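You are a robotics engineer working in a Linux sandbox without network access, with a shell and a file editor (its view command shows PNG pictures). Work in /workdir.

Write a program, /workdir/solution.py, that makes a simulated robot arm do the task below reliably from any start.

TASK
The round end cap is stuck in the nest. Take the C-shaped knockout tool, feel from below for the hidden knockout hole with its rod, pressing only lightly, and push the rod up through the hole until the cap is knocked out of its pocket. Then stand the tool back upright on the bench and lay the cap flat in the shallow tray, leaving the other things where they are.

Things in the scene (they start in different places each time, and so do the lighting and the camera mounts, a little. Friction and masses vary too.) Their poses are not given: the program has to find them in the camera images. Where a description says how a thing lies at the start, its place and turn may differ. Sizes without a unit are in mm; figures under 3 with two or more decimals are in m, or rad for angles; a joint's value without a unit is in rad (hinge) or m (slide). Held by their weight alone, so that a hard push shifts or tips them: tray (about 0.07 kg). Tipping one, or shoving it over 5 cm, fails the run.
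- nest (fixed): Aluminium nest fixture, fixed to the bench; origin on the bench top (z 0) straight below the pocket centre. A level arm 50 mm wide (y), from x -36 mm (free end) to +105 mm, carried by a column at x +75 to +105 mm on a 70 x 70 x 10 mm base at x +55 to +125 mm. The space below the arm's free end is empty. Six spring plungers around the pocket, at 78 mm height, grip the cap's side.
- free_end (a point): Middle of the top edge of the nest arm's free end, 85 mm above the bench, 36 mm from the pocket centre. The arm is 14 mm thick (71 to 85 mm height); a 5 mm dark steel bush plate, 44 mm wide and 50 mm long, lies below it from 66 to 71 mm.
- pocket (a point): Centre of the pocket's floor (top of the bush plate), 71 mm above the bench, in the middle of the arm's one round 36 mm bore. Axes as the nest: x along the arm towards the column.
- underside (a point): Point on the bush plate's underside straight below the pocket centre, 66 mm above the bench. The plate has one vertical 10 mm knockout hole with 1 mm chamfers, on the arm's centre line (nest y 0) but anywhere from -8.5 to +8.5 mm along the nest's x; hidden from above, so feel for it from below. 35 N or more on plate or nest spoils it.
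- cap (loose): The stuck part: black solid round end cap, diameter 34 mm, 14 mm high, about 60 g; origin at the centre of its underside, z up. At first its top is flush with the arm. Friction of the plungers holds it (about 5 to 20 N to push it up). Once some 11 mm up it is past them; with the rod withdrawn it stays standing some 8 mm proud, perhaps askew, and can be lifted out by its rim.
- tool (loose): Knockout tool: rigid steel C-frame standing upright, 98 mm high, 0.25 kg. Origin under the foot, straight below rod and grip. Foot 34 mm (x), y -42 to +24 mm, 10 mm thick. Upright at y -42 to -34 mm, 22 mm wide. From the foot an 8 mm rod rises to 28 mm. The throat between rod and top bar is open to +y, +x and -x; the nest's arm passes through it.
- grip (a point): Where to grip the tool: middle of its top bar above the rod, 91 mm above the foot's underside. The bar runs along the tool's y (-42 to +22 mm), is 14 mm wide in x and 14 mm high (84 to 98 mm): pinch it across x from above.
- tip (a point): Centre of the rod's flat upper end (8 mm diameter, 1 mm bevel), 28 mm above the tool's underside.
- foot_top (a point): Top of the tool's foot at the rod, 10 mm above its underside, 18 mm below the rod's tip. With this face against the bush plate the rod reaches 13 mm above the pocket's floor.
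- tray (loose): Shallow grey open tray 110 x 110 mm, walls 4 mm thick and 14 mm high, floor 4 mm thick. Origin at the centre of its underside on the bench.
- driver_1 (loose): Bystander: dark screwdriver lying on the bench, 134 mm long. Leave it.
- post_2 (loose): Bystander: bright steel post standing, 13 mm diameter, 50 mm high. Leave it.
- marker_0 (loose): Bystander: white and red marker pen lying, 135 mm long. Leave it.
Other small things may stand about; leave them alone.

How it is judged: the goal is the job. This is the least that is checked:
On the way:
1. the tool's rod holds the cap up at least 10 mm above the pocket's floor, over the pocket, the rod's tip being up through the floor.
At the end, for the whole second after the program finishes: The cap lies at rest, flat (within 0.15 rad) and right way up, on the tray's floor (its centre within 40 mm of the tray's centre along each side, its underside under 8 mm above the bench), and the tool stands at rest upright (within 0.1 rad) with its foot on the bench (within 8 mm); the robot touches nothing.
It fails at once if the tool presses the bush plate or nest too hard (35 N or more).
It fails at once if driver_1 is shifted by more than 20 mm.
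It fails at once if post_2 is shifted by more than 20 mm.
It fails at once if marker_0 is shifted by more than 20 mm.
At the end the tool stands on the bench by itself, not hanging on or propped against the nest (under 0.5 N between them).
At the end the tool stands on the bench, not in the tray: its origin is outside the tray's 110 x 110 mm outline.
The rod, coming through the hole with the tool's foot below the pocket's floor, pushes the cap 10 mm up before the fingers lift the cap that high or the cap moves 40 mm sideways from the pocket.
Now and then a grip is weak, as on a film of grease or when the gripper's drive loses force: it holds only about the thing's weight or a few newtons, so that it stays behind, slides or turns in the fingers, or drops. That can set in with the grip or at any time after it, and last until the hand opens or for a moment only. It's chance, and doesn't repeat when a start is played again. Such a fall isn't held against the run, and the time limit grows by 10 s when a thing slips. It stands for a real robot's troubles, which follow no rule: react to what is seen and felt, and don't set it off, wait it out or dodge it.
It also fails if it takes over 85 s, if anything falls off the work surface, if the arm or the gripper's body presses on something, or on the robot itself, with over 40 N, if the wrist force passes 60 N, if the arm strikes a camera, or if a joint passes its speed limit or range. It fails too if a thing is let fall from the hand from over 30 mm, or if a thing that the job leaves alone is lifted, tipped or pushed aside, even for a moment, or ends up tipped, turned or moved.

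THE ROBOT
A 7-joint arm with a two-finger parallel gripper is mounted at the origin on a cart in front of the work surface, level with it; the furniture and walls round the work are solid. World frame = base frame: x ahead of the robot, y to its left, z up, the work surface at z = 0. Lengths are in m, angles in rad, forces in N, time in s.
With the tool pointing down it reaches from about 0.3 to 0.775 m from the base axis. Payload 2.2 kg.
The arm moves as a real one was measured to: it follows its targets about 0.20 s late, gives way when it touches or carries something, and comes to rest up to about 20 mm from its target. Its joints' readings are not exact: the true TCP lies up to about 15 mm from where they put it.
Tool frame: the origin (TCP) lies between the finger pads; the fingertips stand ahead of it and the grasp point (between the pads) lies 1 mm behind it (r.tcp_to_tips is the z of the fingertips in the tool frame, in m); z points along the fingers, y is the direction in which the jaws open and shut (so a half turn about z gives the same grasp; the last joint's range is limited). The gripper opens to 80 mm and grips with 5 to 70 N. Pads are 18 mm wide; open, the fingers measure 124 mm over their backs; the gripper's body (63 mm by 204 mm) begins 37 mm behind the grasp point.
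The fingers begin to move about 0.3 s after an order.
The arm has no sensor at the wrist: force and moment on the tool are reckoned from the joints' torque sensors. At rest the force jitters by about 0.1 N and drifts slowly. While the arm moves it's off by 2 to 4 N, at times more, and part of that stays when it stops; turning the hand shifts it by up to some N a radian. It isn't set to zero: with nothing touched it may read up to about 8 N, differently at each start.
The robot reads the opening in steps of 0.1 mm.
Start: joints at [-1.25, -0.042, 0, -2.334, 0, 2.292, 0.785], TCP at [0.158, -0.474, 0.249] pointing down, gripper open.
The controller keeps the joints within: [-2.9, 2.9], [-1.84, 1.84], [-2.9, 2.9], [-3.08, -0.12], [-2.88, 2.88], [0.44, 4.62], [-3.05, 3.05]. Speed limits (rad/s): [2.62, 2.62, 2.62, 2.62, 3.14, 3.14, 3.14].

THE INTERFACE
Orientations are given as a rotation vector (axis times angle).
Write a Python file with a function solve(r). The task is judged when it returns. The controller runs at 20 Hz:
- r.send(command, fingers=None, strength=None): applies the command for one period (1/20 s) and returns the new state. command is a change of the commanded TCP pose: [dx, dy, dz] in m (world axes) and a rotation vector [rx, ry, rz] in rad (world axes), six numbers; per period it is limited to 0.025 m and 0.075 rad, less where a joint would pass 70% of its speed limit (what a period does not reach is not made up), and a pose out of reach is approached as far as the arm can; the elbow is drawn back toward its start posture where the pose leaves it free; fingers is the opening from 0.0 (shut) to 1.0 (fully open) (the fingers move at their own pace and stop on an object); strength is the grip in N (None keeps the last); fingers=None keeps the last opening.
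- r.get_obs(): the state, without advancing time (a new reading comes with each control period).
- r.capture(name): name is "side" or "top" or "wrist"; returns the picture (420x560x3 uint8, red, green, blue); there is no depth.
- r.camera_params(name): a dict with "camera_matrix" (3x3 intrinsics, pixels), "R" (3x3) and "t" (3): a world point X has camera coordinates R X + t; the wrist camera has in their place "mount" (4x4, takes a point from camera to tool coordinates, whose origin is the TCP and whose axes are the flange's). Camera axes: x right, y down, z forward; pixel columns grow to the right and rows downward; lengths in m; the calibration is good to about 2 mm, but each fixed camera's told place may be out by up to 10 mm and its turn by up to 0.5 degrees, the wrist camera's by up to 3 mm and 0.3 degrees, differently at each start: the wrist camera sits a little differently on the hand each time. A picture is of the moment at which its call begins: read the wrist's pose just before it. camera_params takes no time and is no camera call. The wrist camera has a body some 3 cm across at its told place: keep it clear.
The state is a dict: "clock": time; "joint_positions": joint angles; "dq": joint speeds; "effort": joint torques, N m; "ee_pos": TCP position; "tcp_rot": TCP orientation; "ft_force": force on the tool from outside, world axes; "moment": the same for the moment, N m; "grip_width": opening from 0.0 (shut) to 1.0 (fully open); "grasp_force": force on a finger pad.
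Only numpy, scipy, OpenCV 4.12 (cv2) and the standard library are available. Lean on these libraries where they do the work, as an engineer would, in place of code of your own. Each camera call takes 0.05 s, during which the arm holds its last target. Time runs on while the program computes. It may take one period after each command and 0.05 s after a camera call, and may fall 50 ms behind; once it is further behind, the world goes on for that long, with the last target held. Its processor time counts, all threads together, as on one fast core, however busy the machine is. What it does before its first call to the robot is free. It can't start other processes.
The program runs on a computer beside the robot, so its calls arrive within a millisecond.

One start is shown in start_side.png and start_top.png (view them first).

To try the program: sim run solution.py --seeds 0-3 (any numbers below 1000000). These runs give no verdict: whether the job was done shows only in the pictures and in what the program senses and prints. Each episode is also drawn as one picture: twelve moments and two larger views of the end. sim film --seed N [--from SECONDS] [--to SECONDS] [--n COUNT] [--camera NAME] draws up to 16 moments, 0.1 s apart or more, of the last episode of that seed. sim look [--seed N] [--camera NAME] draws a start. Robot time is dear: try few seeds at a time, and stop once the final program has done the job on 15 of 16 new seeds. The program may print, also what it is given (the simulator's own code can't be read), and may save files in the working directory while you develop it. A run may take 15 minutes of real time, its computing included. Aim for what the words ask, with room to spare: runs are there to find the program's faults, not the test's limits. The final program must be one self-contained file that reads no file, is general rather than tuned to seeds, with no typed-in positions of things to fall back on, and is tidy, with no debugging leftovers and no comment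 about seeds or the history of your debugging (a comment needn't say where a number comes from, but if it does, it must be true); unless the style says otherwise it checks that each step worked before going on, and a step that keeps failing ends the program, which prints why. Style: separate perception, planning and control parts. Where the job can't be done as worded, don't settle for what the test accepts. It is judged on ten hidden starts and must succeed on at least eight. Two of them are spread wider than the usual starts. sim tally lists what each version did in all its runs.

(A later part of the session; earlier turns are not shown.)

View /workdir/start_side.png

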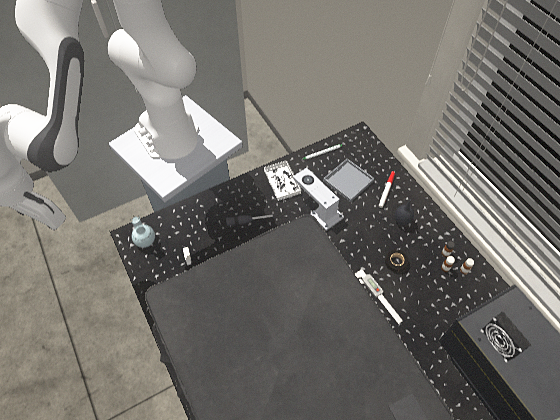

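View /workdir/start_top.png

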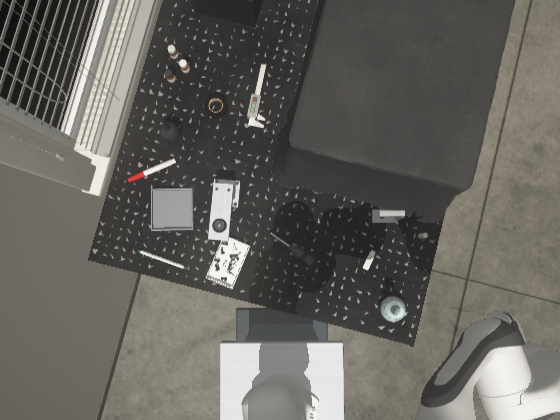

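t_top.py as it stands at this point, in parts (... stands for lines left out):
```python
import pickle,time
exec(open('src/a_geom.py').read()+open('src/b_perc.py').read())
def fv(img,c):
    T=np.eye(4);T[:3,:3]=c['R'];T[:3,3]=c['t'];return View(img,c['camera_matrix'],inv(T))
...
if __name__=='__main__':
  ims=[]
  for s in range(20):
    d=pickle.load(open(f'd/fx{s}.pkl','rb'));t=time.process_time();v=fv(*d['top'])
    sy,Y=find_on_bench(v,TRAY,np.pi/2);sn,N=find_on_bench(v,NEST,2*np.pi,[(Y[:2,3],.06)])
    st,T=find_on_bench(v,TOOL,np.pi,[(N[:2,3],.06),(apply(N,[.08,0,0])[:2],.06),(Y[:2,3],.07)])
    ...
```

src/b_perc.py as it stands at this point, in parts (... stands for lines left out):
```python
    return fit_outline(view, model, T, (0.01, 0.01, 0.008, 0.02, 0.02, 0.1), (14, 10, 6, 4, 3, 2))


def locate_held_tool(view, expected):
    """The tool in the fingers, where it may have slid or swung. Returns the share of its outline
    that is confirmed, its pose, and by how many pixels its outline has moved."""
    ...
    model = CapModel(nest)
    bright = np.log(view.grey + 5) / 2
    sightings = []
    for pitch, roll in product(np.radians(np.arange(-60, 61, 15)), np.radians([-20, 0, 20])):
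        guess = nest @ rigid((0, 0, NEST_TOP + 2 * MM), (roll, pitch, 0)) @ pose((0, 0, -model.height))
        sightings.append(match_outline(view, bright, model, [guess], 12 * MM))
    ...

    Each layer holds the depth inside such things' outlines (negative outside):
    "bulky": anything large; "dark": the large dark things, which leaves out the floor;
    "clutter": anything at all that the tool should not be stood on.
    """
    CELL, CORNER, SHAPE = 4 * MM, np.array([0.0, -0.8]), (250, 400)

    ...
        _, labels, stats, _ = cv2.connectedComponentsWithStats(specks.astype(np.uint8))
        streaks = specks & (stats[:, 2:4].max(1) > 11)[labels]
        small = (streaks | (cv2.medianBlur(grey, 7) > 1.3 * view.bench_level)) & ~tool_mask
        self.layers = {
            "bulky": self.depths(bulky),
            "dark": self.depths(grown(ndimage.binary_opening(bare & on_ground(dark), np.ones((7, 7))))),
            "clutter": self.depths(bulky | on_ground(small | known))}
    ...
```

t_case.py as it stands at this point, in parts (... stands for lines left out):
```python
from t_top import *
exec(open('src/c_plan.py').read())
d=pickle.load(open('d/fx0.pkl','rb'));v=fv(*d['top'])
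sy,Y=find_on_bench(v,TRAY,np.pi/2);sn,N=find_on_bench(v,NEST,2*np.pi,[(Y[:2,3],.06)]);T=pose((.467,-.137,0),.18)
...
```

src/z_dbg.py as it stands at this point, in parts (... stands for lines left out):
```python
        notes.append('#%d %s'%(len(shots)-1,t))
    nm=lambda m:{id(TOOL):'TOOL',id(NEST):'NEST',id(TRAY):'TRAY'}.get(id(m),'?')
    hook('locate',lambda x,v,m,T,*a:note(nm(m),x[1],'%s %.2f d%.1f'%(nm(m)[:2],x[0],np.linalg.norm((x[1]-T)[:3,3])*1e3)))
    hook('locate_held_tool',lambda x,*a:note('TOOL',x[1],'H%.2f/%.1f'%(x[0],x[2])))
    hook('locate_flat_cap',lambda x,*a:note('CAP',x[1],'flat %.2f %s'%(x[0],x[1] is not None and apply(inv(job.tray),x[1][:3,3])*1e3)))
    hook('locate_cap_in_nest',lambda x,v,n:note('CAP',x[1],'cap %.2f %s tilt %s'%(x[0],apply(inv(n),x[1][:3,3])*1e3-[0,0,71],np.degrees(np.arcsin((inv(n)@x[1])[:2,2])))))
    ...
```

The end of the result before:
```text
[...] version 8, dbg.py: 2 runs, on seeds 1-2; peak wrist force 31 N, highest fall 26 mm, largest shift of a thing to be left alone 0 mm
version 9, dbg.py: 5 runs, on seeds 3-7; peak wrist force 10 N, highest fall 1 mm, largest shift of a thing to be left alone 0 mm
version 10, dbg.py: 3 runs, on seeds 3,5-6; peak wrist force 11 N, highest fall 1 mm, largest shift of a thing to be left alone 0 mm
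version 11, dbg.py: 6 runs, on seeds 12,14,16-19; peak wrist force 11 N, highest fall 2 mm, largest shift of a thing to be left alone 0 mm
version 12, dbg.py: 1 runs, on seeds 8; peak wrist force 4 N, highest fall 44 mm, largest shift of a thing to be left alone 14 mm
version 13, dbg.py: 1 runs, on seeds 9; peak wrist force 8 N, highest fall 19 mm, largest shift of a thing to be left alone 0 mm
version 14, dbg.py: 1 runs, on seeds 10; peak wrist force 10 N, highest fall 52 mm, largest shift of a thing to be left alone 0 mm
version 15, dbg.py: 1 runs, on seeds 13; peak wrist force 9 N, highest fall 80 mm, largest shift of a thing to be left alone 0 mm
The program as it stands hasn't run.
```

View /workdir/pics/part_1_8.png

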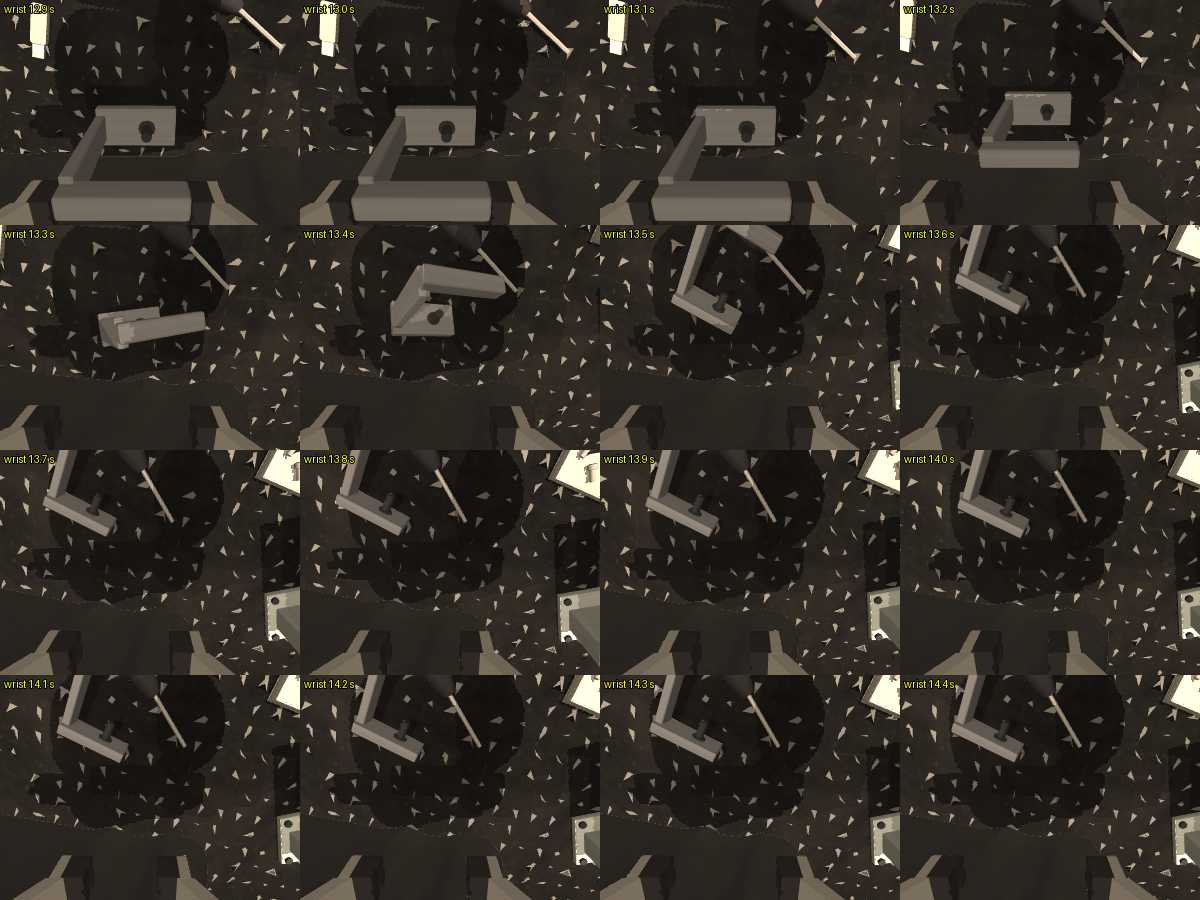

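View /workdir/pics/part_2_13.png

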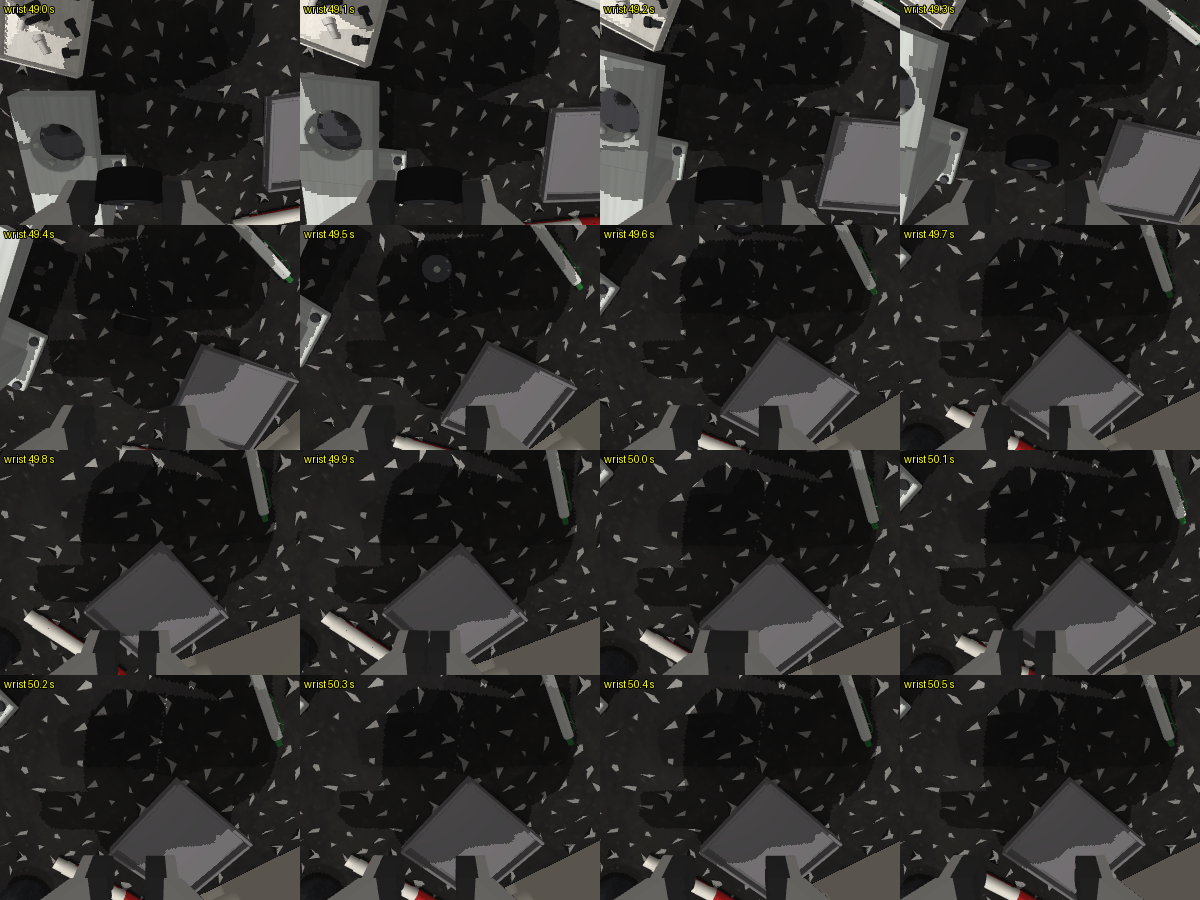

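```bash
cd /workdir; python3 - <<'E'
s=open('src/b_perc.py').read()
s=s.replace('''    "clutter": anything at all that the tool should not be stood on.
''','''    "clutter": anything at all that the tool should not be stood on;
    "stout": bright things thicker than a speck, which may be standing up.
''')
s=s.replace('''        self.layers = {
''','''        stout = cv2.medianBlur(grey, 5) > 1.6 * cv2.medianBlur(grey, 21)
        stout &= cv2.dilate(np.uint8(known | tool_mask), np.ones((5, 5), np.uint8)) == 0
        self.layers = {
            "stout": self.depths(on_ground(stout)),
''')
s=s.replace('''def locate_held_tool''','''def locate_by_edges(view, model, guesses, reach):
    """Like `locate`, by the direction of edges alone, for a thing that is dim or half hidden."""
    smooth = cv2.GaussianBlur(np.log(view.grey + 5), (0, 0), 1.5)
    slope = np.stack(np.gradient(smooth)[::-1], -1)
    slope /= np.linalg.norm(slope, axis=-1, keepdims=True) + 0.02
    sightings = []
    for T in guesses:
        points, normals, offsets, either = model.edges(view, T)
        if len(points) < 12:
            continue
        anchor = apply(T, points.mean(0))
        slack = int(reach * view.scale_at(anchor))
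        shifts = np.mgrid[-slack:slack + 1:2, -slack:slack + 1:2].reshape(2, -1).T
        pixels = np.round(view.project(apply(T, points)) + normals * offsets[:, None]).astype(int)
        at = np.clip(pixels + shifts[:, None], 0, np.array(smooth.shape[::-1]) - 1)
        agreement = -np.sum(slope[at[..., 1], at[..., 0]] * normals, -1)
        score = (np.where(either, np.abs(agreement), np.maximum(agreement, 0)) ** 2).mean(1)
        found = view.on_plane(view.project(anchor) + shifts[score.argmax()], anchor[2])
        sightings.append((score.max(), shifted(T, found - anchor)))
    sightings.sort(key=lambda sighting: -sighting[0])
    return best(fit_outline(view, model, T, (0.005, 0.005, 0.005, 0.05, 0.1, 0.1), (8, 6, 4, 3, 2))
                for _, T in sightings[:4])


def locate_held_tool''')
open('src/b_perc.py','w').write(s)
E
cat > t_post.py <<'E'
from t_top import *
ims=[]
for s in range(20):
    d=pickle.load(open(f'd/fx{s}.pkl','rb'));v=fv(*d['top'])
    sy,Y=find_on_bench(v,TRAY,np.pi/2);sn,N=find_on_bench(v,NEST,2*np.pi,[(Y[:2,3],.06)])
    st,T=find_on_bench(v,TOOL,np.pi,[(N[:2,3],.06),(apply(N,[.08,0,0])[:2],.06),(Y[:2,3],.07)])
    B=BenchMap(v,T,N,Y);im=cv2.resize(d['top'][0],None,fx=2,fy=2)
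    for c in cv2.findContours((B.layers['stout']>-.009).astype('u1'),cv2.RETR_LIST,cv2.CHAIN_APPROX_NONE)[0]:
        xy=c[:,0,::-1]*B.CELL+B.CORNER;cv2.polylines(im,[(v.project(np.c_[xy,xy[:,0]*0])*2).astype('i4')],True,(0,255,0))
    ims.append(im[320:620,480:900])
cv2.imwrite('d/m.png',np.vstack([np.hstack(ims[i*5:i*5+5]) for i in range(4)])[...,::-1])
g=cv2.cvtColor(cv2.imread('start_top.png'),cv2.COLOR_BGR2GRAY);print('start post',(cv2.medianBlur(g,5)/cv2.medianBlur(g,21))[230:242,417:430].max())
log,shots=pickle.load(open('d/r9.pkl','rb'));N=[T for m,T in shots[7][4] if m=='NEST'][0];ims=[]
for k in (11,12,13):
    img,K,cam,hid,fits=shots[k];v=View(img,K,cam);v.hidden=hid;v=v.around(N);t=time.process_time()
    s,T=locate_by_edges(v,TOOL,[N@pose((x*MM,0,z*MM),yaw) for x in (-20,0,20) for z in (1,) for yaw in (-.2,-.1,0,.1,.2)],.015)
    print(s,step_between(N,T).round(3),time.process_time()-t);im=img.copy();overlay(im,v,TOOL,T);ims.append(cv2.resize(im[130:380,130:400],None,fx=2,fy=2))
cv2.imwrite('d/m2.png',np.hstack(ims)[...,::-1])
E
python3 t_post.py
```

View /workdir/d/m.png

View /workdir/d/m2.png

```text
start post 3.0
0.9448818897637795 [ 0.009  0.001 -0.    -0.003  0.008 -0.009] 0.12010159000000087
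0.9296875 [ 0.009  0.001 -0.    -0.005  0.001 -0.014] 0.12095579000000001
0.9448818897637795 [ 0.009  0.001 -0.    -0.004  0.004 -0.014] 0.12310079999999957
```

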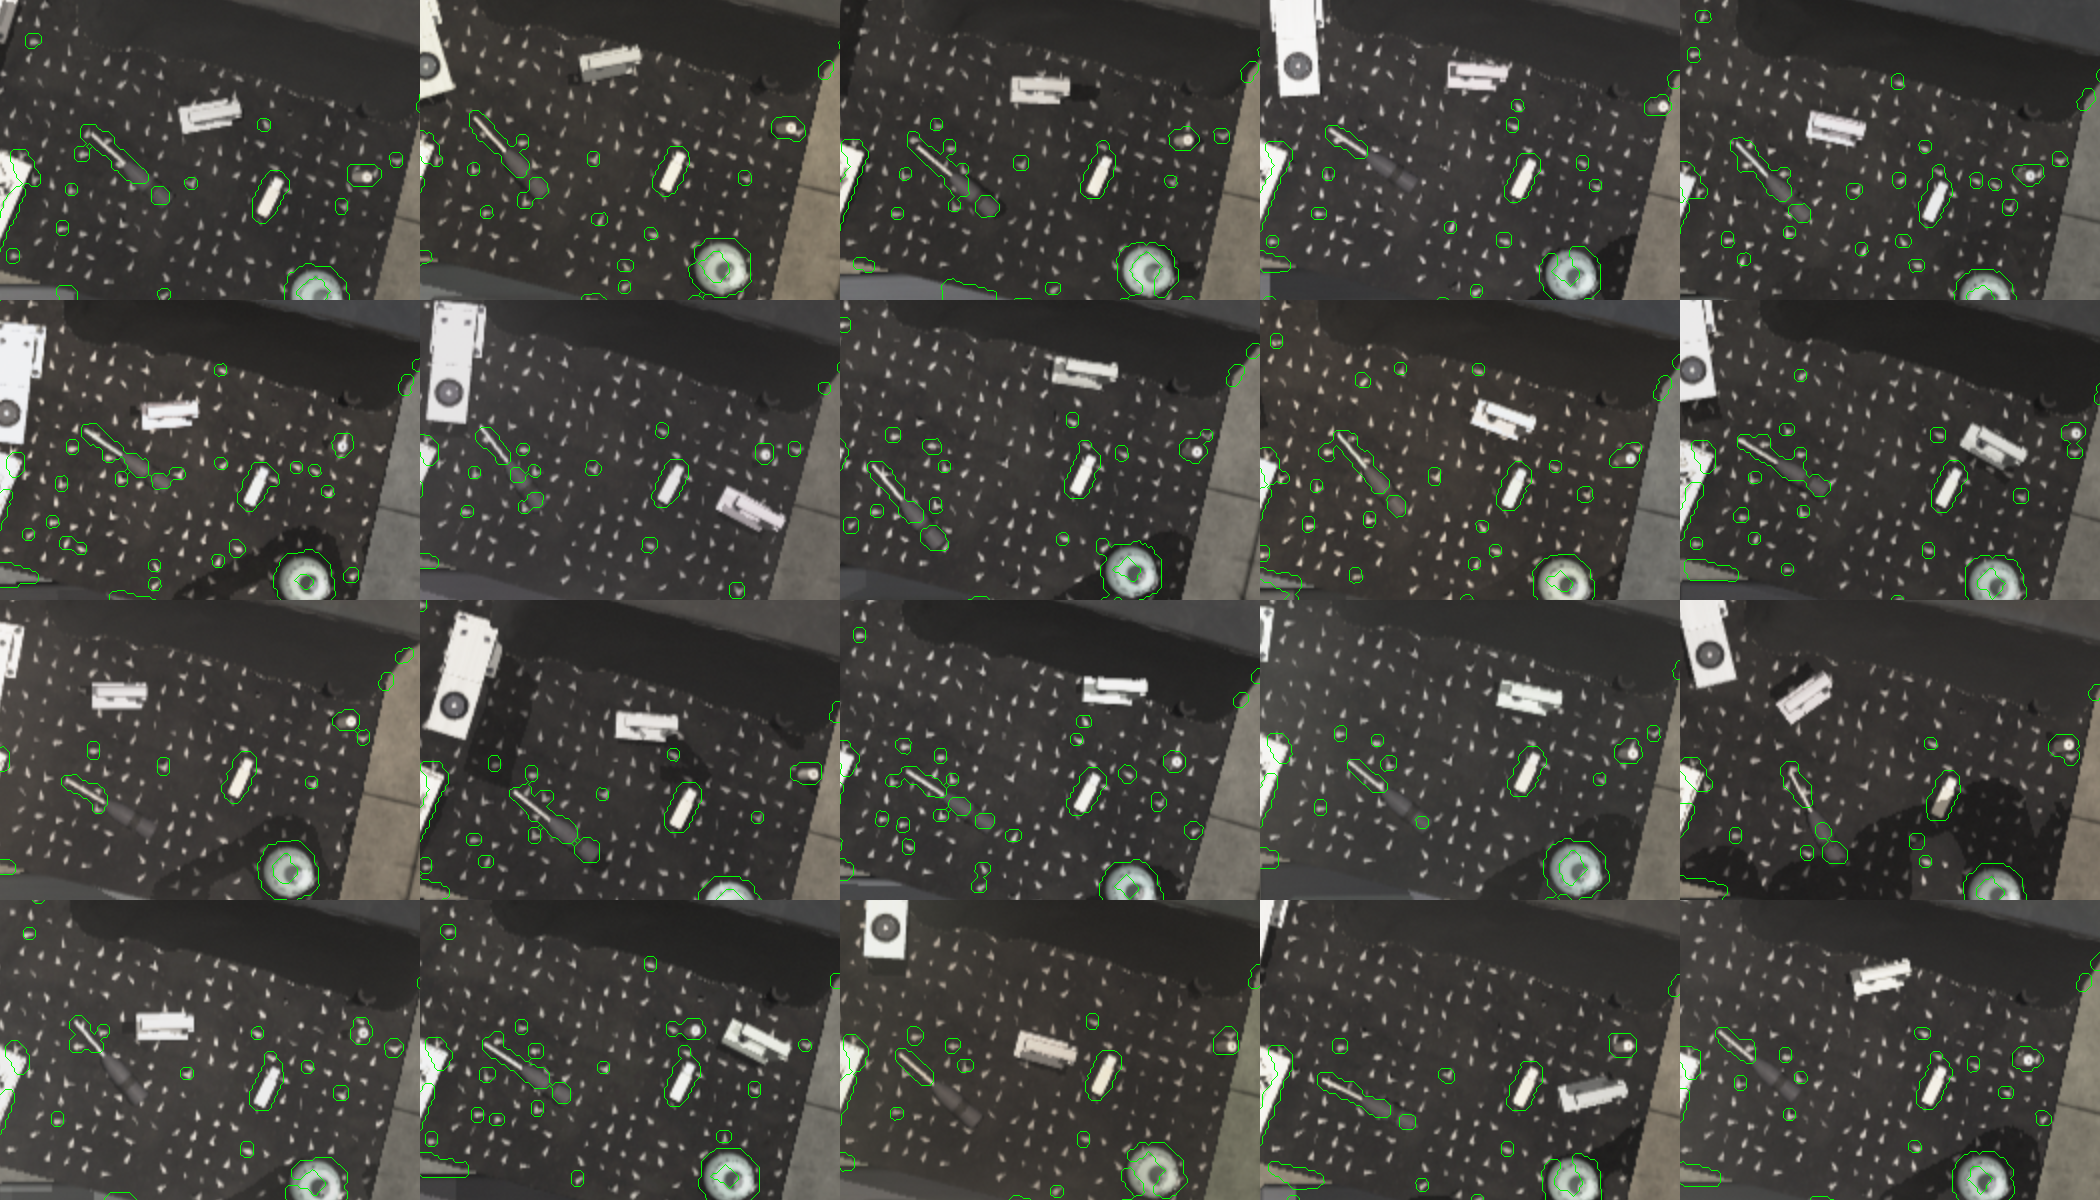

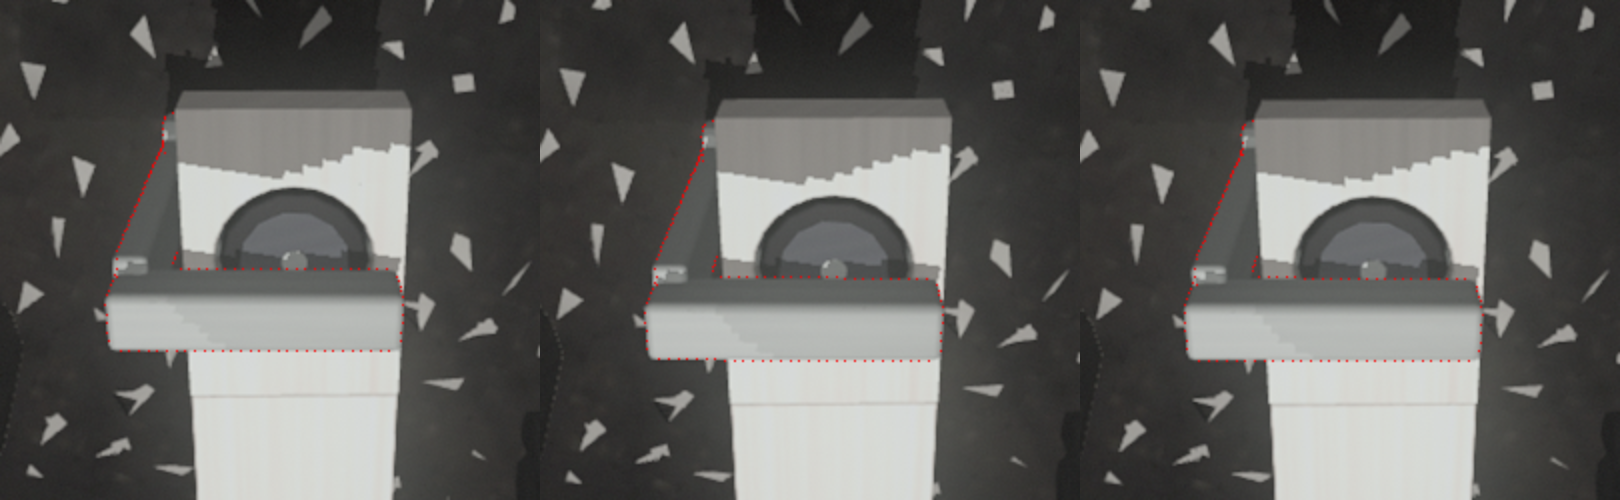

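```bash
cd /workdir; python3 - <<'E'
s=open('src/b_perc.py').read()
s=s.replace("stout = cv2.medianBlur(grey, 5) > 1.6 * cv2.medianBlur(grey, 21)","stout = ndimage.binary_opening(cv2.medianBlur(grey, 5) > 1.8 * cv2.medianBlur(grey, 21),\n                                       np.ones((2, 2)))")
s=s.replace("np.arange(-60, 61, 15)","np.arange(-75, 76, 15)")
open('src/b_perc.py','w').write(s)

s=open('src/c_plan.py').read()
s=s.replace('''CARRY_HEIGHT = 68 * MM      # of the tool's foot: over the small things that stand about
ENTRY_HEIGHT = 31 * MM      # of the foot, with the rod's tip clear below the bush plate
''','''ENTRY_HEIGHT = 31 * MM      # of the tool's foot: over things that lie, the rod under the plate
HIGH_CARRY = 68 * MM        # of the foot: over things that stand
''')
s=s.replace('''    def along(a, b, share):
        return moved(a, share * step_between(a, b))

''','').replace('''def plan_transfer''','''def along(a, b, share):
    return moved(a, share * step_between(a, b))


def plan_transfer''')
a=s.index("def plan_doorway");b=s.index("def plan_parking")
s=s[:a]+'''def plan_doorway(bench, nest, tool, held, towards):
    """Tool poses at entry height from the open bench, on the side of `towards`, to just outside
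    the nest's arm. The rod can go straight in from the last."""
    side = np.sign(apply(inv(nest), towards)[1])
    open_side = np.sign(nest[:3, 1] @ tool[:3, 1])
    if open_side == side:       # the upright leads, so it has to go round the free end
        return [working_pose(nest, tool, -66 * MM, y) for y in (side * 75 * MM, 0.0)]
    doors = {x: working_pose(nest, tool, -x, side * 62 * MM) for x in np.arange(0, 70, 10) * MM}
    return [doors[min(doors, key=lambda x: crowding(bench, doors[x] @ inv(held)) + 10 * x)]]


def plan_carry(bench, start, goal, held):
    """Hand poses that take the tool from one pose at entry height to another: low, where a
    drop does least harm, unless something may be standing in the way."""
    hands = [T @ inv(held) for T in (start, goal)]
    route = hands[:1] + plan_transfer(bench, *hands)
    swept = np.vstack([apply(along(a, b, share) @ held, FOOT)
                       for a, b in zip(route, route[1:]) for share in np.linspace(0, 1, 10)])
    if bench.depth("stout", swept).max() < -22 * MM:
        return route
    return [raised(T, HIGH_CARRY - ENTRY_HEIGHT) for T in route]


'''+s[b:]
s=s.replace("- 0.35, 0, 0.35)","- 0.35, 0, 0.5)")
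open('src/c_plan.py','w').write(s)

s=open('src/d_ctrl.py').read()
s=s.replace('''        self.grip_width = None      # the opening while something is held
''','''        self.grip_width = None      # the opening while something is held
        self.watch_pads = False     # whether a loss of pad force is to stop the motion
        self.slack_ticks = 0
''')
s=s.replace('''        if self.grip_width and self.opening < self.grip_width - 8 * MM:
            self.grip_width = None
            raise StepFailed("it slipped out of the fingers")
''','''        self.check_fingers()

    def check_fingers(self):
        if not self.grip_width:
            return
        if self.opening < self.grip_width - 8 * MM:
            self.grip_width = None
            raise StepFailed("it slipped out of the fingers")
        slack = self.state["grasp_force"] < 0.4 * self.strength
        self.slack_ticks = self.slack_ticks + 1 if slack else 0
        if self.watch_pads and self.slack_ticks >= 3:
            self.watch_pads = False
            raise StepFailed("the grip has gone weak")
''')
s=s.replace("def grasp(self, width, strength):","def grasp(self, width, strength, watch_pads):").replace("        self.grip_width = self.opening\n","        self.grip_width, self.watch_pads, self.slack_ticks = self.opening, watch_pads, 0\n")
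s=s.replace('''    def stop(self):
        """Give up the target and stay where the hand is."""
        self.targets = [self.pose] * 4

    def stop_shifting(self):
        """Give up the target's position but keep its orientation."""''','''    def stop(self):
        """Give up the target's position and stay where the hand is.""" ''').replace('""" \n','"""\n').replace("stop_shifting","stop")
open('src/d_ctrl.py','w').write(s)

s=open('src/e_job.py').read().replace("stop_shifting","stop")
a=s.index("    def recover");b=s.index("    # ---- looking")
s=s[:a]+'''    def recover(self):
        """Put down a poorly held tool, and raise the hand. A held cap stays in the hand."""
        self.arm.stop()
        self.arm.watch_pads = False
        for put_down in (self.park_tool, self.lower_tool):
            if self.held is not None and self.arm.grip_width:
                self.attempt(put_down)
                self.arm.stop()
        if self.held is not None:
            tool, self.held = self.arm.pose @ self.held, None
            self.tool = pose((*tool[:2, 3], self.nest[2, 3]), yaw_of(tool))
            self.arm.release(JAW_SPAN)
        elif not self.arm.grip_width:
            self.arm.release(self.CAP_OPENING if self.tool_stood else JAW_SPAN)
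        self.attempt(self.raise_hand)

    def raise_hand(self):
        rise = max(0.16 - self.arm.target[2, 3], 5 * MM)
        self.arm.move(raised(self.arm.target, rise), speed=0.15, max_force=25.0)

'''+s[b:]
a=s.index("    def run(");b=s.index("    def next_step")
s=s[:a]+'''    def run(self):
        failures = Counter()
        while step := self.next_step():
            if self.attempt(step):
                continue
            failures[step.__name__] += 1
            self.recover()
            if failures[step.__name__] >= self.TRIES:
                print(f"Giving up: {step.__name__} failed {self.TRIES} times.")
                return
        print(f"Done after {self.arm.clock:.1f} s.")

    def attempt(self, step):
        try:
            step()
        except StepFailed as reason:
            print(f"{self.arm.clock:.1f} s: {step.__name__} failed: {reason}")
            return False
        return True

'''+s[b:]
a=s.index("    def find_tool");b=s.index("    def check_grip")
s=s[:a]+'''    def sight_tool(self, view, reach, turn):
        """The tool near its last known pose, either way round: (share confirmed, pose)."""
        view, guesses = view.around(self.nest), (self.tool, end_for_end(self.tool))
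        sighting = best(locate(view, TOOL, guess, reach, turn) for guess in guesses)
        if sighting[0] < 0.75:
            yaws = np.linspace(-turn, turn, 5 if turn else 1)
            guesses = [raised(T, dz) for guess in guesses for T in turned(guess, yaws)
                       for dz in (0, 6 * MM)]
            sighting = best([sighting, locate_by_edges(view, TOOL, guesses, min(reach, 30 * MM))])
        return sighting

    def find_tool(self):
        """Hover over where the tool should stand and measure its pose."""
        self.travel(plan_hover(self.tool))
        self.arm.settle(3 * MM)
        view = self.cameras.wrist()[0]
        for reach, turn in ((35 * MM, 0.2), (80 * MM, 0.8)):
            share, tool = self.sight_tool(view, reach, turn)
            if share > OUTLINE_SEEN:
                self.tool = tool
                return
        raise StepFailed("the tool is not standing where it was last seen")

'''+s[b:]
a=s.index("        view = self.cameras.wrist()[0].around(self.nest)\n        share, tool, guess");b=s.index("        if abs(apply(inv(self.nest), grip")
s=s[:a]+'''        share, tool = self.sight_tool(self.cameras.wrist()[0], 6 * MM, 0.0)
        if share > OUTLINE_SEEN:
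            before = self.tool if tool[:3, 0] @ self.tool[:3, 0] > 0 else end_for_end(self.tool)
            self.tool, grip = tool, tool @ inv(before) @ grip
'''+s[b:]
s=s.replace("self.arm.grasp(width, self.TOOL_GRIP)","self.arm.grasp(width, self.TOOL_GRIP, watch_pads=True)").replace("self.CAP_GRIP)","self.CAP_GRIP, watch_pads=False)")
a=s.index("    def set_tool_down");b=s.index("        first_x =")
s=s[:a]+'''    def set_tool_down(self, bench_z):
        self.arm.move(raised(self.arm.target, bench_z + 7 * MM - self.held_tool[2, 3]),
                      speed=0.08, max_force=8.0)
        self.arm.settle(2 * MM, 0.4)
        self.lower_tool(22 * MM, speed=0.015)

    def lower_tool(self, travel=80 * MM, speed=0.025):
        """Lower the tool until it rests on something, let go and rise clear of it."""
        if not self.arm.touch(-travel, speed):
            raise StepFailed("the tool did not come to rest")
        self.tool, self.held = self.arm.pose @ self.held, None
        self.arm.release(JAW_SPAN)
        self.arm.move(raised(self.arm.target, 40 * MM), speed=0.12)

    def withdraw(self):
        """Draw the rod down and take the tool off the nest's arm."""
        self.arm.hold(0.25)
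        tool = self.held_tool
        x, y, z = apply(inv(self.nest), tool[:3, 3])
        if z > ENTRY_HEIGHT + 2 * MM:
            self.arm.move(raised(self.arm.target, ENTRY_HEIGHT - z), speed=0.04, max_force=25.0)
        way_in = plan_doorway(self.bench, self.nest, tool, self.held, self.tool_home[:3, 3])
        self.carry(working_pose(self.nest, tool, x, y), *way_in[::-1], speed=0.07)

    def carry_across(self, goal):
        """Carry the tool over the open bench to a pose at entry height, or above it."""
        tool = self.held_tool
        start = pose((*tool[:2, 3], goal[2, 3]), yaw_of(tool))
        self.arm.move(*plan_carry(self.bench, start, goal, self.held), speed=0.13)
        self.arm.settle(3 * MM, 0.3)
        self.check_grip()

    def park_tool(self):
        """Stand a poorly held tool where it was just lifted from, or on the nearest clear patch."""
        self.arm.hold(0.15)
        if not self.measure_grip():
            self.arm.hold(0.3)
        if np.linalg.norm((self.held_tool - self.tool)[:3, 3]) < 15 * MM:
            self.lower_tool()
            return
        if is_at_nest(self.nest, self.held_tool):
            self.withdraw()
        spot = plan_parking(self.bench, self.nest, self.held_tool, self.held, self.nest[2, 3])
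        self.carry(raised(spot, self.held_tool[2, 3] - spot[2, 3]), speed=0.08)
        self.set_tool_down(spot[2, 3])

    def knock_cap_out(self):
        self.take_tool()
        tool = self.held_tool
        if not is_at_nest(self.nest, tool):
            way_in = plan_doorway(self.bench, self.nest, tool, self.held, tool[:3, 3])
            self.carry_across(way_in[0])
            self.carry(*way_in, speed=0.1, max_force=8.0)
            self.arm.settle(2 * MM, 0.5)
            if not self.refine_nest(*self.check_grip()):
                raise StepFailed("the nest is not seen beside the tool")
            self.measure_grip()
'''+s[b:]
a=s.index("            way_out = self.withdraw()\n            self.check_grip()");b=s.index("        self.set_tool_down(self.tool_home[2, 3])")
s=s[:a]+'''            self.withdraw()
            self.check_grip()
        self.carry_across(raised(self.tool_home, ENTRY_HEIGHT))
'''+s[b:]
s=s.replace("share, tool = locate(self.cameras.wrist()[0], TOOL, self.tool, 10 * MM)","share, tool = self.sight_tool(self.cameras.wrist()[0], 10 * MM, 0.1)")
s=s.replace('''        if not self.tool_stands_clear():
            raise StepFailed("the tool does not stand clear and upright")
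''','''        if not self.tool_stands_clear():
            raise StepFailed("the tool does not stand clear and upright")
''')
s=s.replace('''        spot = pose((*near[:2], self.nest[2, 3]), np.arctan2(near[1], near[0]))
        for side in (0, 1, -1):
            self.travel(spot @ hand_down((0, side * 0.07, 0.19), np.pi))
            self.arm.settle(3 * MM)
            view = self.cameras.wrist()[0]
            share, cap = best(locate_flat_cap(view, apply(spot, [0, 0, z]), 0.16) for z in (0, NEST_TOP))
''','''        middle = (near + self.nest[:3, 3]) / 2
        spot = pose((*middle[:2], self.nest[2, 3]), np.arctan2(middle[1], middle[0]))
        self.arm.move(raised(self.arm.target, 0.25 - self.arm.target[2, 3]))
        for outwards in (0, -0.12, 0.12):
            below = spot @ pose((outwards, 0, 0))
            self.arm.move(below @ hand_down((0, 0, 0.26), np.pi))
            self.arm.settle(3 * MM)
            view = self.cameras.wrist()[0]
            share, cap = best(locate_flat_cap(view, apply(below, [0, 0, z]), 0.24) for z in (0, NEST_TOP))
''')
s=s.replace('''    def lay_cap(self):
        self.arm.set_fingers(self.CAP_OPENING)''','''    def lay_cap(self):
        if not self.arm.grip_width:
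            self.take_cap()
        if not self.cap_laid:
            try:
                self.place_cap()
            finally:
                self.cap_near = self.arm.pose[:3, 3]

    def take_cap(self):
        self.arm.set_fingers(self.CAP_OPENING)''')
s=s.replace('''        try:
            self.place_cap(self.arm.pose[:3, :3].T @ cap[:3, 2])
        finally:
            self.cap_near = self.arm.pose[:3, 3]

    def place_cap(self, cap_axis):''','''        self.cap_axis = self.arm.pose[:3, :3].T @ cap[:3, 2]

    def place_cap(self):''').replace("plan_levelling(hand, cap_axis)","plan_levelling(hand, self.cap_axis)").replace("NEST_TOP + 38 * MM","NEST_TOP + 33 * MM")
s=s.replace("        self.jaw_offset = 0.0","        self.cap_axis = None        # in the hand's frame, while it is held\n        self.jaw_offset = 0.0")
s=s.replace('''            hand = plan_low_hand(self.bench, [cap[:3, 3]], self.arm.target)
            self.arm.move(raised(hand, 0.14))
''','''            hand = plan_low_hand(self.bench, [cap[:3, 3]], self.arm.target)
            self.arm.move(raised(hand, 0.13))
            self.arm.settle(2 * MM)
            share, closer = locate_flat_cap(self.cameras.wrist()[0], cap[:3, 3], 20 * MM)
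            if share > CAP_SEEN:
                hand, cap = shifted(hand, (closer - cap)[:3, 3]), closer
''')
open('src/e_job.py','w').write(s)
s=open('src/z_dbg.py').read()
s=s.replace("    hook('locate_held_tool'","    hook('locate_by_edges',lambda x,*a:note('TOOL',x[1],'E%.2f'%x[0]))\n    hook('plan_carry',lambda x,b,s,g_,h:notes.append('carry z %.0f'%((x[0]@h)[2,3]*1e3)))\n    hook('locate_held_tool'")
open('src/z_dbg.py','w').write(s)
E
python3 t_post.py; ./go.sh 8 f_A.py; ./go.sh 9 f_B.py;  ./go.sh 10 f_C.py; ./go.sh 11 f_D.py
```

View /workdir/d/m.png

```text
start post 3.0
0.9448818897637795 [ 0.009  0.001 -0.    -0.003  0.008 -0.009] 0.11853455999999873
0.9296875 [ 0.009  0.001 -0.    -0.005  0.001 -0.014] 0.12871230999999916
0.9448818897637795 [ 0.009  0.001 -0.    -0.004  0.004 -0.014] 0.12479999000000142
seed 8: stopped at 32.14 s: the program stopped with an error, or used up its computing time (32.14 s, 0.49 s of it while the program computed)
  peaks: {'wrist_N': 8.39, 'joint_speed': 0.3}
    Traceback (most recent call last):
      File "/workdir/dbg.py", line 1535, in solve
        try: job.run()
             ~~~~~~~^^
      File "/workdir/dbg.py", line 1073, in run
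        self.recover()
        ~~~~~~~~~~~~^^
      File "/workdir/dbg.py", line 1525, in m
        try: return o(s,*a,**k)
                    ~^^^^^^^^^^
      File "/workdir/dbg.py", line 1101, in recover
        self.attempt(put_down)
        ~~~~~~~~~~~~^^^^^^^^^^
      File "/workdir/dbg.py", line 1081, in attempt
        step()
        ~~~~^^
      File "/workdir/dbg.py", line 1525, in m
        try: return o(s,*a,**k)
                    ~^^^^^^^^^^
      File "/workdir/dbg.py", line 1301, in park_tool
        self.set_tool_down(spot[2, 3])
        ~~~~~~~~~~~~~~~~~~^^^^^^^^^^^^
      File "/workdir/dbg.py", line 1261, in set_tool_down
        self.lower_tool(22 * MM, speed=0.015)
        ~~~~~~~~~~~~~~~^^^^^^^^^^^^^^^^^^^^^^
      File "/workdir/dbg.py", line 1265, in lower_tool
        if not self.arm.touch(-travel, speed):
               ~~~~~~~~~~~~~~^^^^^^^^^^^^^^^^
    TypeError: solve.<locals>.tc() takes 2 positional arguments but 3 were given
    5.5 measure_nest #0 NE 0.88 d11.0
    11.8 take_tool #1 TO 0.67 d4.8; #1 TO 0.91 d6.4; tool [ 457.3 -214.1    5.2] yaw -0.40 skew 0.00 lean 0.00 crowd 0.0 q7 -2.39; #2 TO 0.92 d1.1; #2 TO 0.66 d2.9; #3 H0.99/1.7; w 63.3 held yaw -0.00 q7 -2.42
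    12.6 INJECT
    13.0 knock_cap_out carry z 38
    13.0 s: knock_cap_out failed: the grip has gone weak
    13.4 park_tool #4 H0.14/22.5; #4 H0.05/4.9; #4 H0.08/8.5; #4 H0.12/31.3; #4 H0.06/9.6
    13.4 s: park_tool failed: it slipped out of the fingers
    15.1 recover 
    19.4 take_tool #5 TO 0.98 d10.8; #5 TO 0.70 d12.5; tool [ 463.4 -117.4    4.6] yaw -0.20 skew 0.00 lean 0.00 crowd 0.0 q7 -2.40; #6 TO 0.96 d1.5; #6 TO 0.67 d3.4; #7 H0.97/3.3; w 63.1 held yaw 0.00 q7 -2.40
    28.6 find_hole carry z 75; #8 H0.95/0.2; #9 H0.96/0.2; #9 N[ 0.7  0.9 -1.3]; #10 H0.96/0.2; #11 H0.91/0.1; #11 N[-0.2  0.7  0.9]; touch True 5.6; tip [ 8.8  0.2 69.7] maxload 8.4 maxff 5.4
    28.7 push_cap #12 H0.97/6.2; tip [10.4 -0.2 70.9] maxload 0.0 maxff 4.8
    28.7 knock_cap_out 
    28.7 s: knock_cap_out failed: the tool has shifted in the fingers
    32.1 park_tool #13 H0.98/6.0
    32.1 recover 
1 run
seed 9: stopped at 44.95 s: the program stopped with an error, or used up its computing time (44.95 s, 0.5 s of it while the program computed)
  peaks: {'wrist_N': 26.44, 'joint_speed': 0.33}
    Traceback (most recent call last):
      File "/workdir/dbg.py", line 1535, in solve
        try: job.run()
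             ~~~~~~~^^
      File "/workdir/dbg.py", line 1073, in run
        self.recover()
        ~~~~~~~~~~~~^^
      File "/workdir/dbg.py", line 1525, in m
        try: return o(s,*a,**k)
                    ~^^^^^^^^^^
      File "/workdir/dbg.py", line 1101, in recover
        self.attempt(put_down)
        ~~~~~~~~~~~~^^^^^^^^^^
      File "/workdir/dbg.py", line 1081, in attempt
        step()
        ~~~~^^
      File "/workdir/dbg.py", line 1525, in m
        try: return o(s,*a,**k)
                    ~^^^^^^^^^^
      File "/workdir/dbg.py", line 1301, in park_tool
        self.set_tool_down(spot[2, 3])
        ~~~~~~~~~~~~~~~~~~^^^^^^^^^^^^
      File "/workdir/dbg.py", line 1261, in set_tool_down
        self.lower_tool(22 * MM, speed=0.015)
        ~~~~~~~~~~~~~~~^^^^^^^^^^^^^^^^^^^^^^
      File "/workdir/dbg.py", line 1265, in lower_tool
        if not self.arm.touch(-travel, speed):
               ~~~~~~~~~~~~~~^^^^^^^^^^^^^^^^
    TypeError: solve.<locals>.tc() takes 2 positional arguments but 3 were given
    5.6 measure_nest #0 NE 0.97 d12.6
    13.0 take_tool #1 TO 0.63 d4.6; #1 TO 0.94 d6.1; tool [ 420.9 -281.2    5. ] yaw -0.52 skew 0.00 lean 0.00 crowd 0.0 q7 -2.41; #2 TO 0.96 d1.2; #2 TO 0.65 d3.1; #3 H0.98/2.3; w 63.1 held yaw -0.00 q7 -2.44
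    23.0 find_hole carry z 75; #4 H0.95/0.1; #5 H0.97/0.1; #5 N[ 0.7  1.2 -1.4]; #6 H0.96/0.1; #7 H0.95/0.1; #7 N[-0.1  0.6  1.2]; touch True 5.0; tip [ 6.1 -0.2 69.2] maxload 5.8 maxff 4.8
    23.0 INJECT
    23.4 push_cap #8 H0.99/0.3; #9 H0.77/11.4; tip [ 6.4 -0.2 72.7] maxload 5.2 maxff 5.3
    23.4 knock_cap_out 
    23.4 s: knock_cap_out failed: the tool has shifted in the fingers
    23.8 park_tool #10 H0.14/22.7; #10 H0.05/2.9; #10 H0.09/7.1; #10 H0.21/19.1; #10 H0.18/17.2
    23.8 s: park_tool failed: it slipped out of the fingers
    25.4 recover 
    29.5 take_tool #11 TO 0.86 d4.4; #11 TO 0.22 d3.7; tool [518.6 102.3   5.6] yaw 0.12 skew -0.00 lean 0.00 crowd 0.0 q7 -2.28; #12 TO 0.93 d0.9; #12 TO 0.82 d1.5; #13 H0.96/1.6; w 62.7 held yaw -0.01 q7 -2.27
    34.1 find_hole #14 H0.92/0.7; #14 N[-0.1 -0.1  0.2]; touch True 3.9; tip [ 8.  -0.7 69.1] maxload 5.8 maxff 6.0
    41.2 push_cap #15 H0.99/1.5; #16 H0.98/2.2; #17 H0.95/2.3; #18 H0.98/3.3; tip [ 7.2 -1.3 82. ] maxload 25.9 maxff 42.5
    41.2 knock_cap_out 
    41.2 s: knock_cap_out failed: the cap does not pass the plungers
    45.0 park_tool #19 H0.97/0.8
    45.0 recover 
1 run
seed 10: ran (40.04 s, 0.54 s of it while the program computed)
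  peaks: {'wrist_N': 9.29, 'joint_speed': 0.29}
    5.3 measure_nest #0 NE 0.97 d16.2
    10.8 take_tool #1 TO 0.97 d2.7; #1 TO 0.67 d1.8; tool [481.4 -69.5   3.1] yaw -0.04 skew 0.00 lean 0.00 crowd 0.0 q7 -2.45; #2 TO 0.96 d1.4; #2 TO 0.64 d3.2; #3 H0.98/4.9; w 63.1 held yaw -0.00 q7 -2.47
    17.0 find_hole carry z 36; #4 H0.99/0.2; #5 H0.98/0.2; #5 N[ 0.1  0.8 -1.5]; #6 H0.98/0.2; #7 H0.93/0.0; #7 N[-0.1  0.6  0.8]; touch True 5.7; tip [ 2.1  0.8 69.2] maxload 4.9 maxff 5.7
    19.3 push_cap #8 H1.00/0.3; #9 H1.00/0.5; #10 H0.99/0.7; #11 H0.98/1.4; tip [ 3.3  0.5 83.4] maxload 5.9 maxff 10.6
    19.8 hold_up tip [ 2.2  0.1 84.3] maxload 6.1 maxff 5.7
    19.8 knock_cap_out #12 H0.99/0.3; #12 cap 1.00 [ 0.1 -0.4 12.5] tilt [-7.4 -3.2]
    22.9 INJECT
    23.4 stand_tool #13 H0.98/0.1; carry z 34
    23.4 s: stand_tool failed: the grip has gone weak
    23.7 park_tool #14 H0.20/24.4; #14 H0.18/11.2; #14 H0.19/14.2; #14 H0.10/12.2; #14 H0.10/7.4
    23.7 s: park_tool failed: it slipped out of the fingers
    25.5 recover 
    26.5 stand_tool #15 TO 0.97 d9.9; #15 TO 0.68 d11.9
    31.7 close_on_cap #16 N[ 0.  -0.7 -0.2]; #16 cap 1.00 [-1. -0. 10.] tilt [ 1.3 -0.4]; touch True -6.0; w 32.8
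    38.7 lay_cap #17 TR 0.76 d4.8; touch True -15.8; #18 flat 1.00 [-1.8 -4.8  4.6]
    Done after 38.7 s.
1 run
seed 11: stopped at 24.07 s: the program stopped with an error, or used up its computing time (24.07 s, 0.38 s of it while the program computed)
  peaks: {'wrist_N': 10.23, 'joint_speed': 0.3}
    Traceback (most recent call last):
      File "/workdir/dbg.py", line 1535, in solve
        try: job.run()
             ~~~~~~~^^
      File "/workdir/dbg.py", line 1070, in run
        if self.attempt(step):
           ~~~~~~~~~~~~^^^^^^
      File "/workdir/dbg.py", line 1081, in attempt
        step()
        ~~~~^^
      File "/workdir/dbg.py", line 1525, in m
        try: return o(s,*a,**k)
                    ~^^^^^^^^^^
      File "/workdir/dbg.py", line 1349, in stand_tool
        self.set_tool_down(self.tool_home[2, 3])
        ~~~~~~~~~~~~~~~~~~^^^^^^^^^^^^^^^^^^^^^^
      File "/workdir/dbg.py", line 1261, in set_tool_down
        self.lower_tool(22 * MM, speed=0.015)
        ~~~~~~~~~~~~~~~^^^^^^^^^^^^^^^^^^^^^^
      File "/workdir/dbg.py", line 1265, in lower_tool
        if not self.arm.touch(-travel, speed):
               ~~~~~~~~~~~~~~^^^^^^^^^^^^^^^^
    TypeError: solve.<locals>.tc() takes 2 positional arguments but 3 were given
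    5.2 measure_nest #0 NE 0.87 d22.5
    10.7 take_tool #1 TO 0.98 d3.2; #1 TO 0.72 d2.9; tool [ 472.7 -174.6    4. ] yaw -0.07 skew 0.00 lean 0.00 crowd 0.0 q7 -2.63; #2 TO 0.98 d1.4; #2 TO 0.65 d3.5; #3 H0.94/2.6; w 63.3 held yaw -0.00 q7 -2.66
    16.2 find_hole carry z 36; #4 H0.96/0.8; #5 H0.96/0.8; #5 N[ 0.9  0.2 -1.4]; #6 H0.96/0.8; #7 H0.92/0.1; #7 N[-0.2  0.5  0.7]; touch False 7.7; tip [-7.1 -0.1 69.3] maxload 1.6 maxff 4.7
    18.4 push_cap #8 H0.86/3.5; #9 H0.83/4.6; #10 H0.86/4.4; #11 H0.87/4.5; tip [-4.8  1.1 85.6] maxload 14.7 maxff 9.1
    19.0 hold_up tip [-3.   0.4 85.3] maxload 10.3 maxff 4.7
    19.0 knock_cap_out #12 H0.86/4.5; #12 cap 1.00 [-1.2 -0.  12.4] tilt [30.4 -5. ]
    24.1 stand_tool #13 H0.96/4.6; carry z 35; #14 H0.95/4.8
1 run
```

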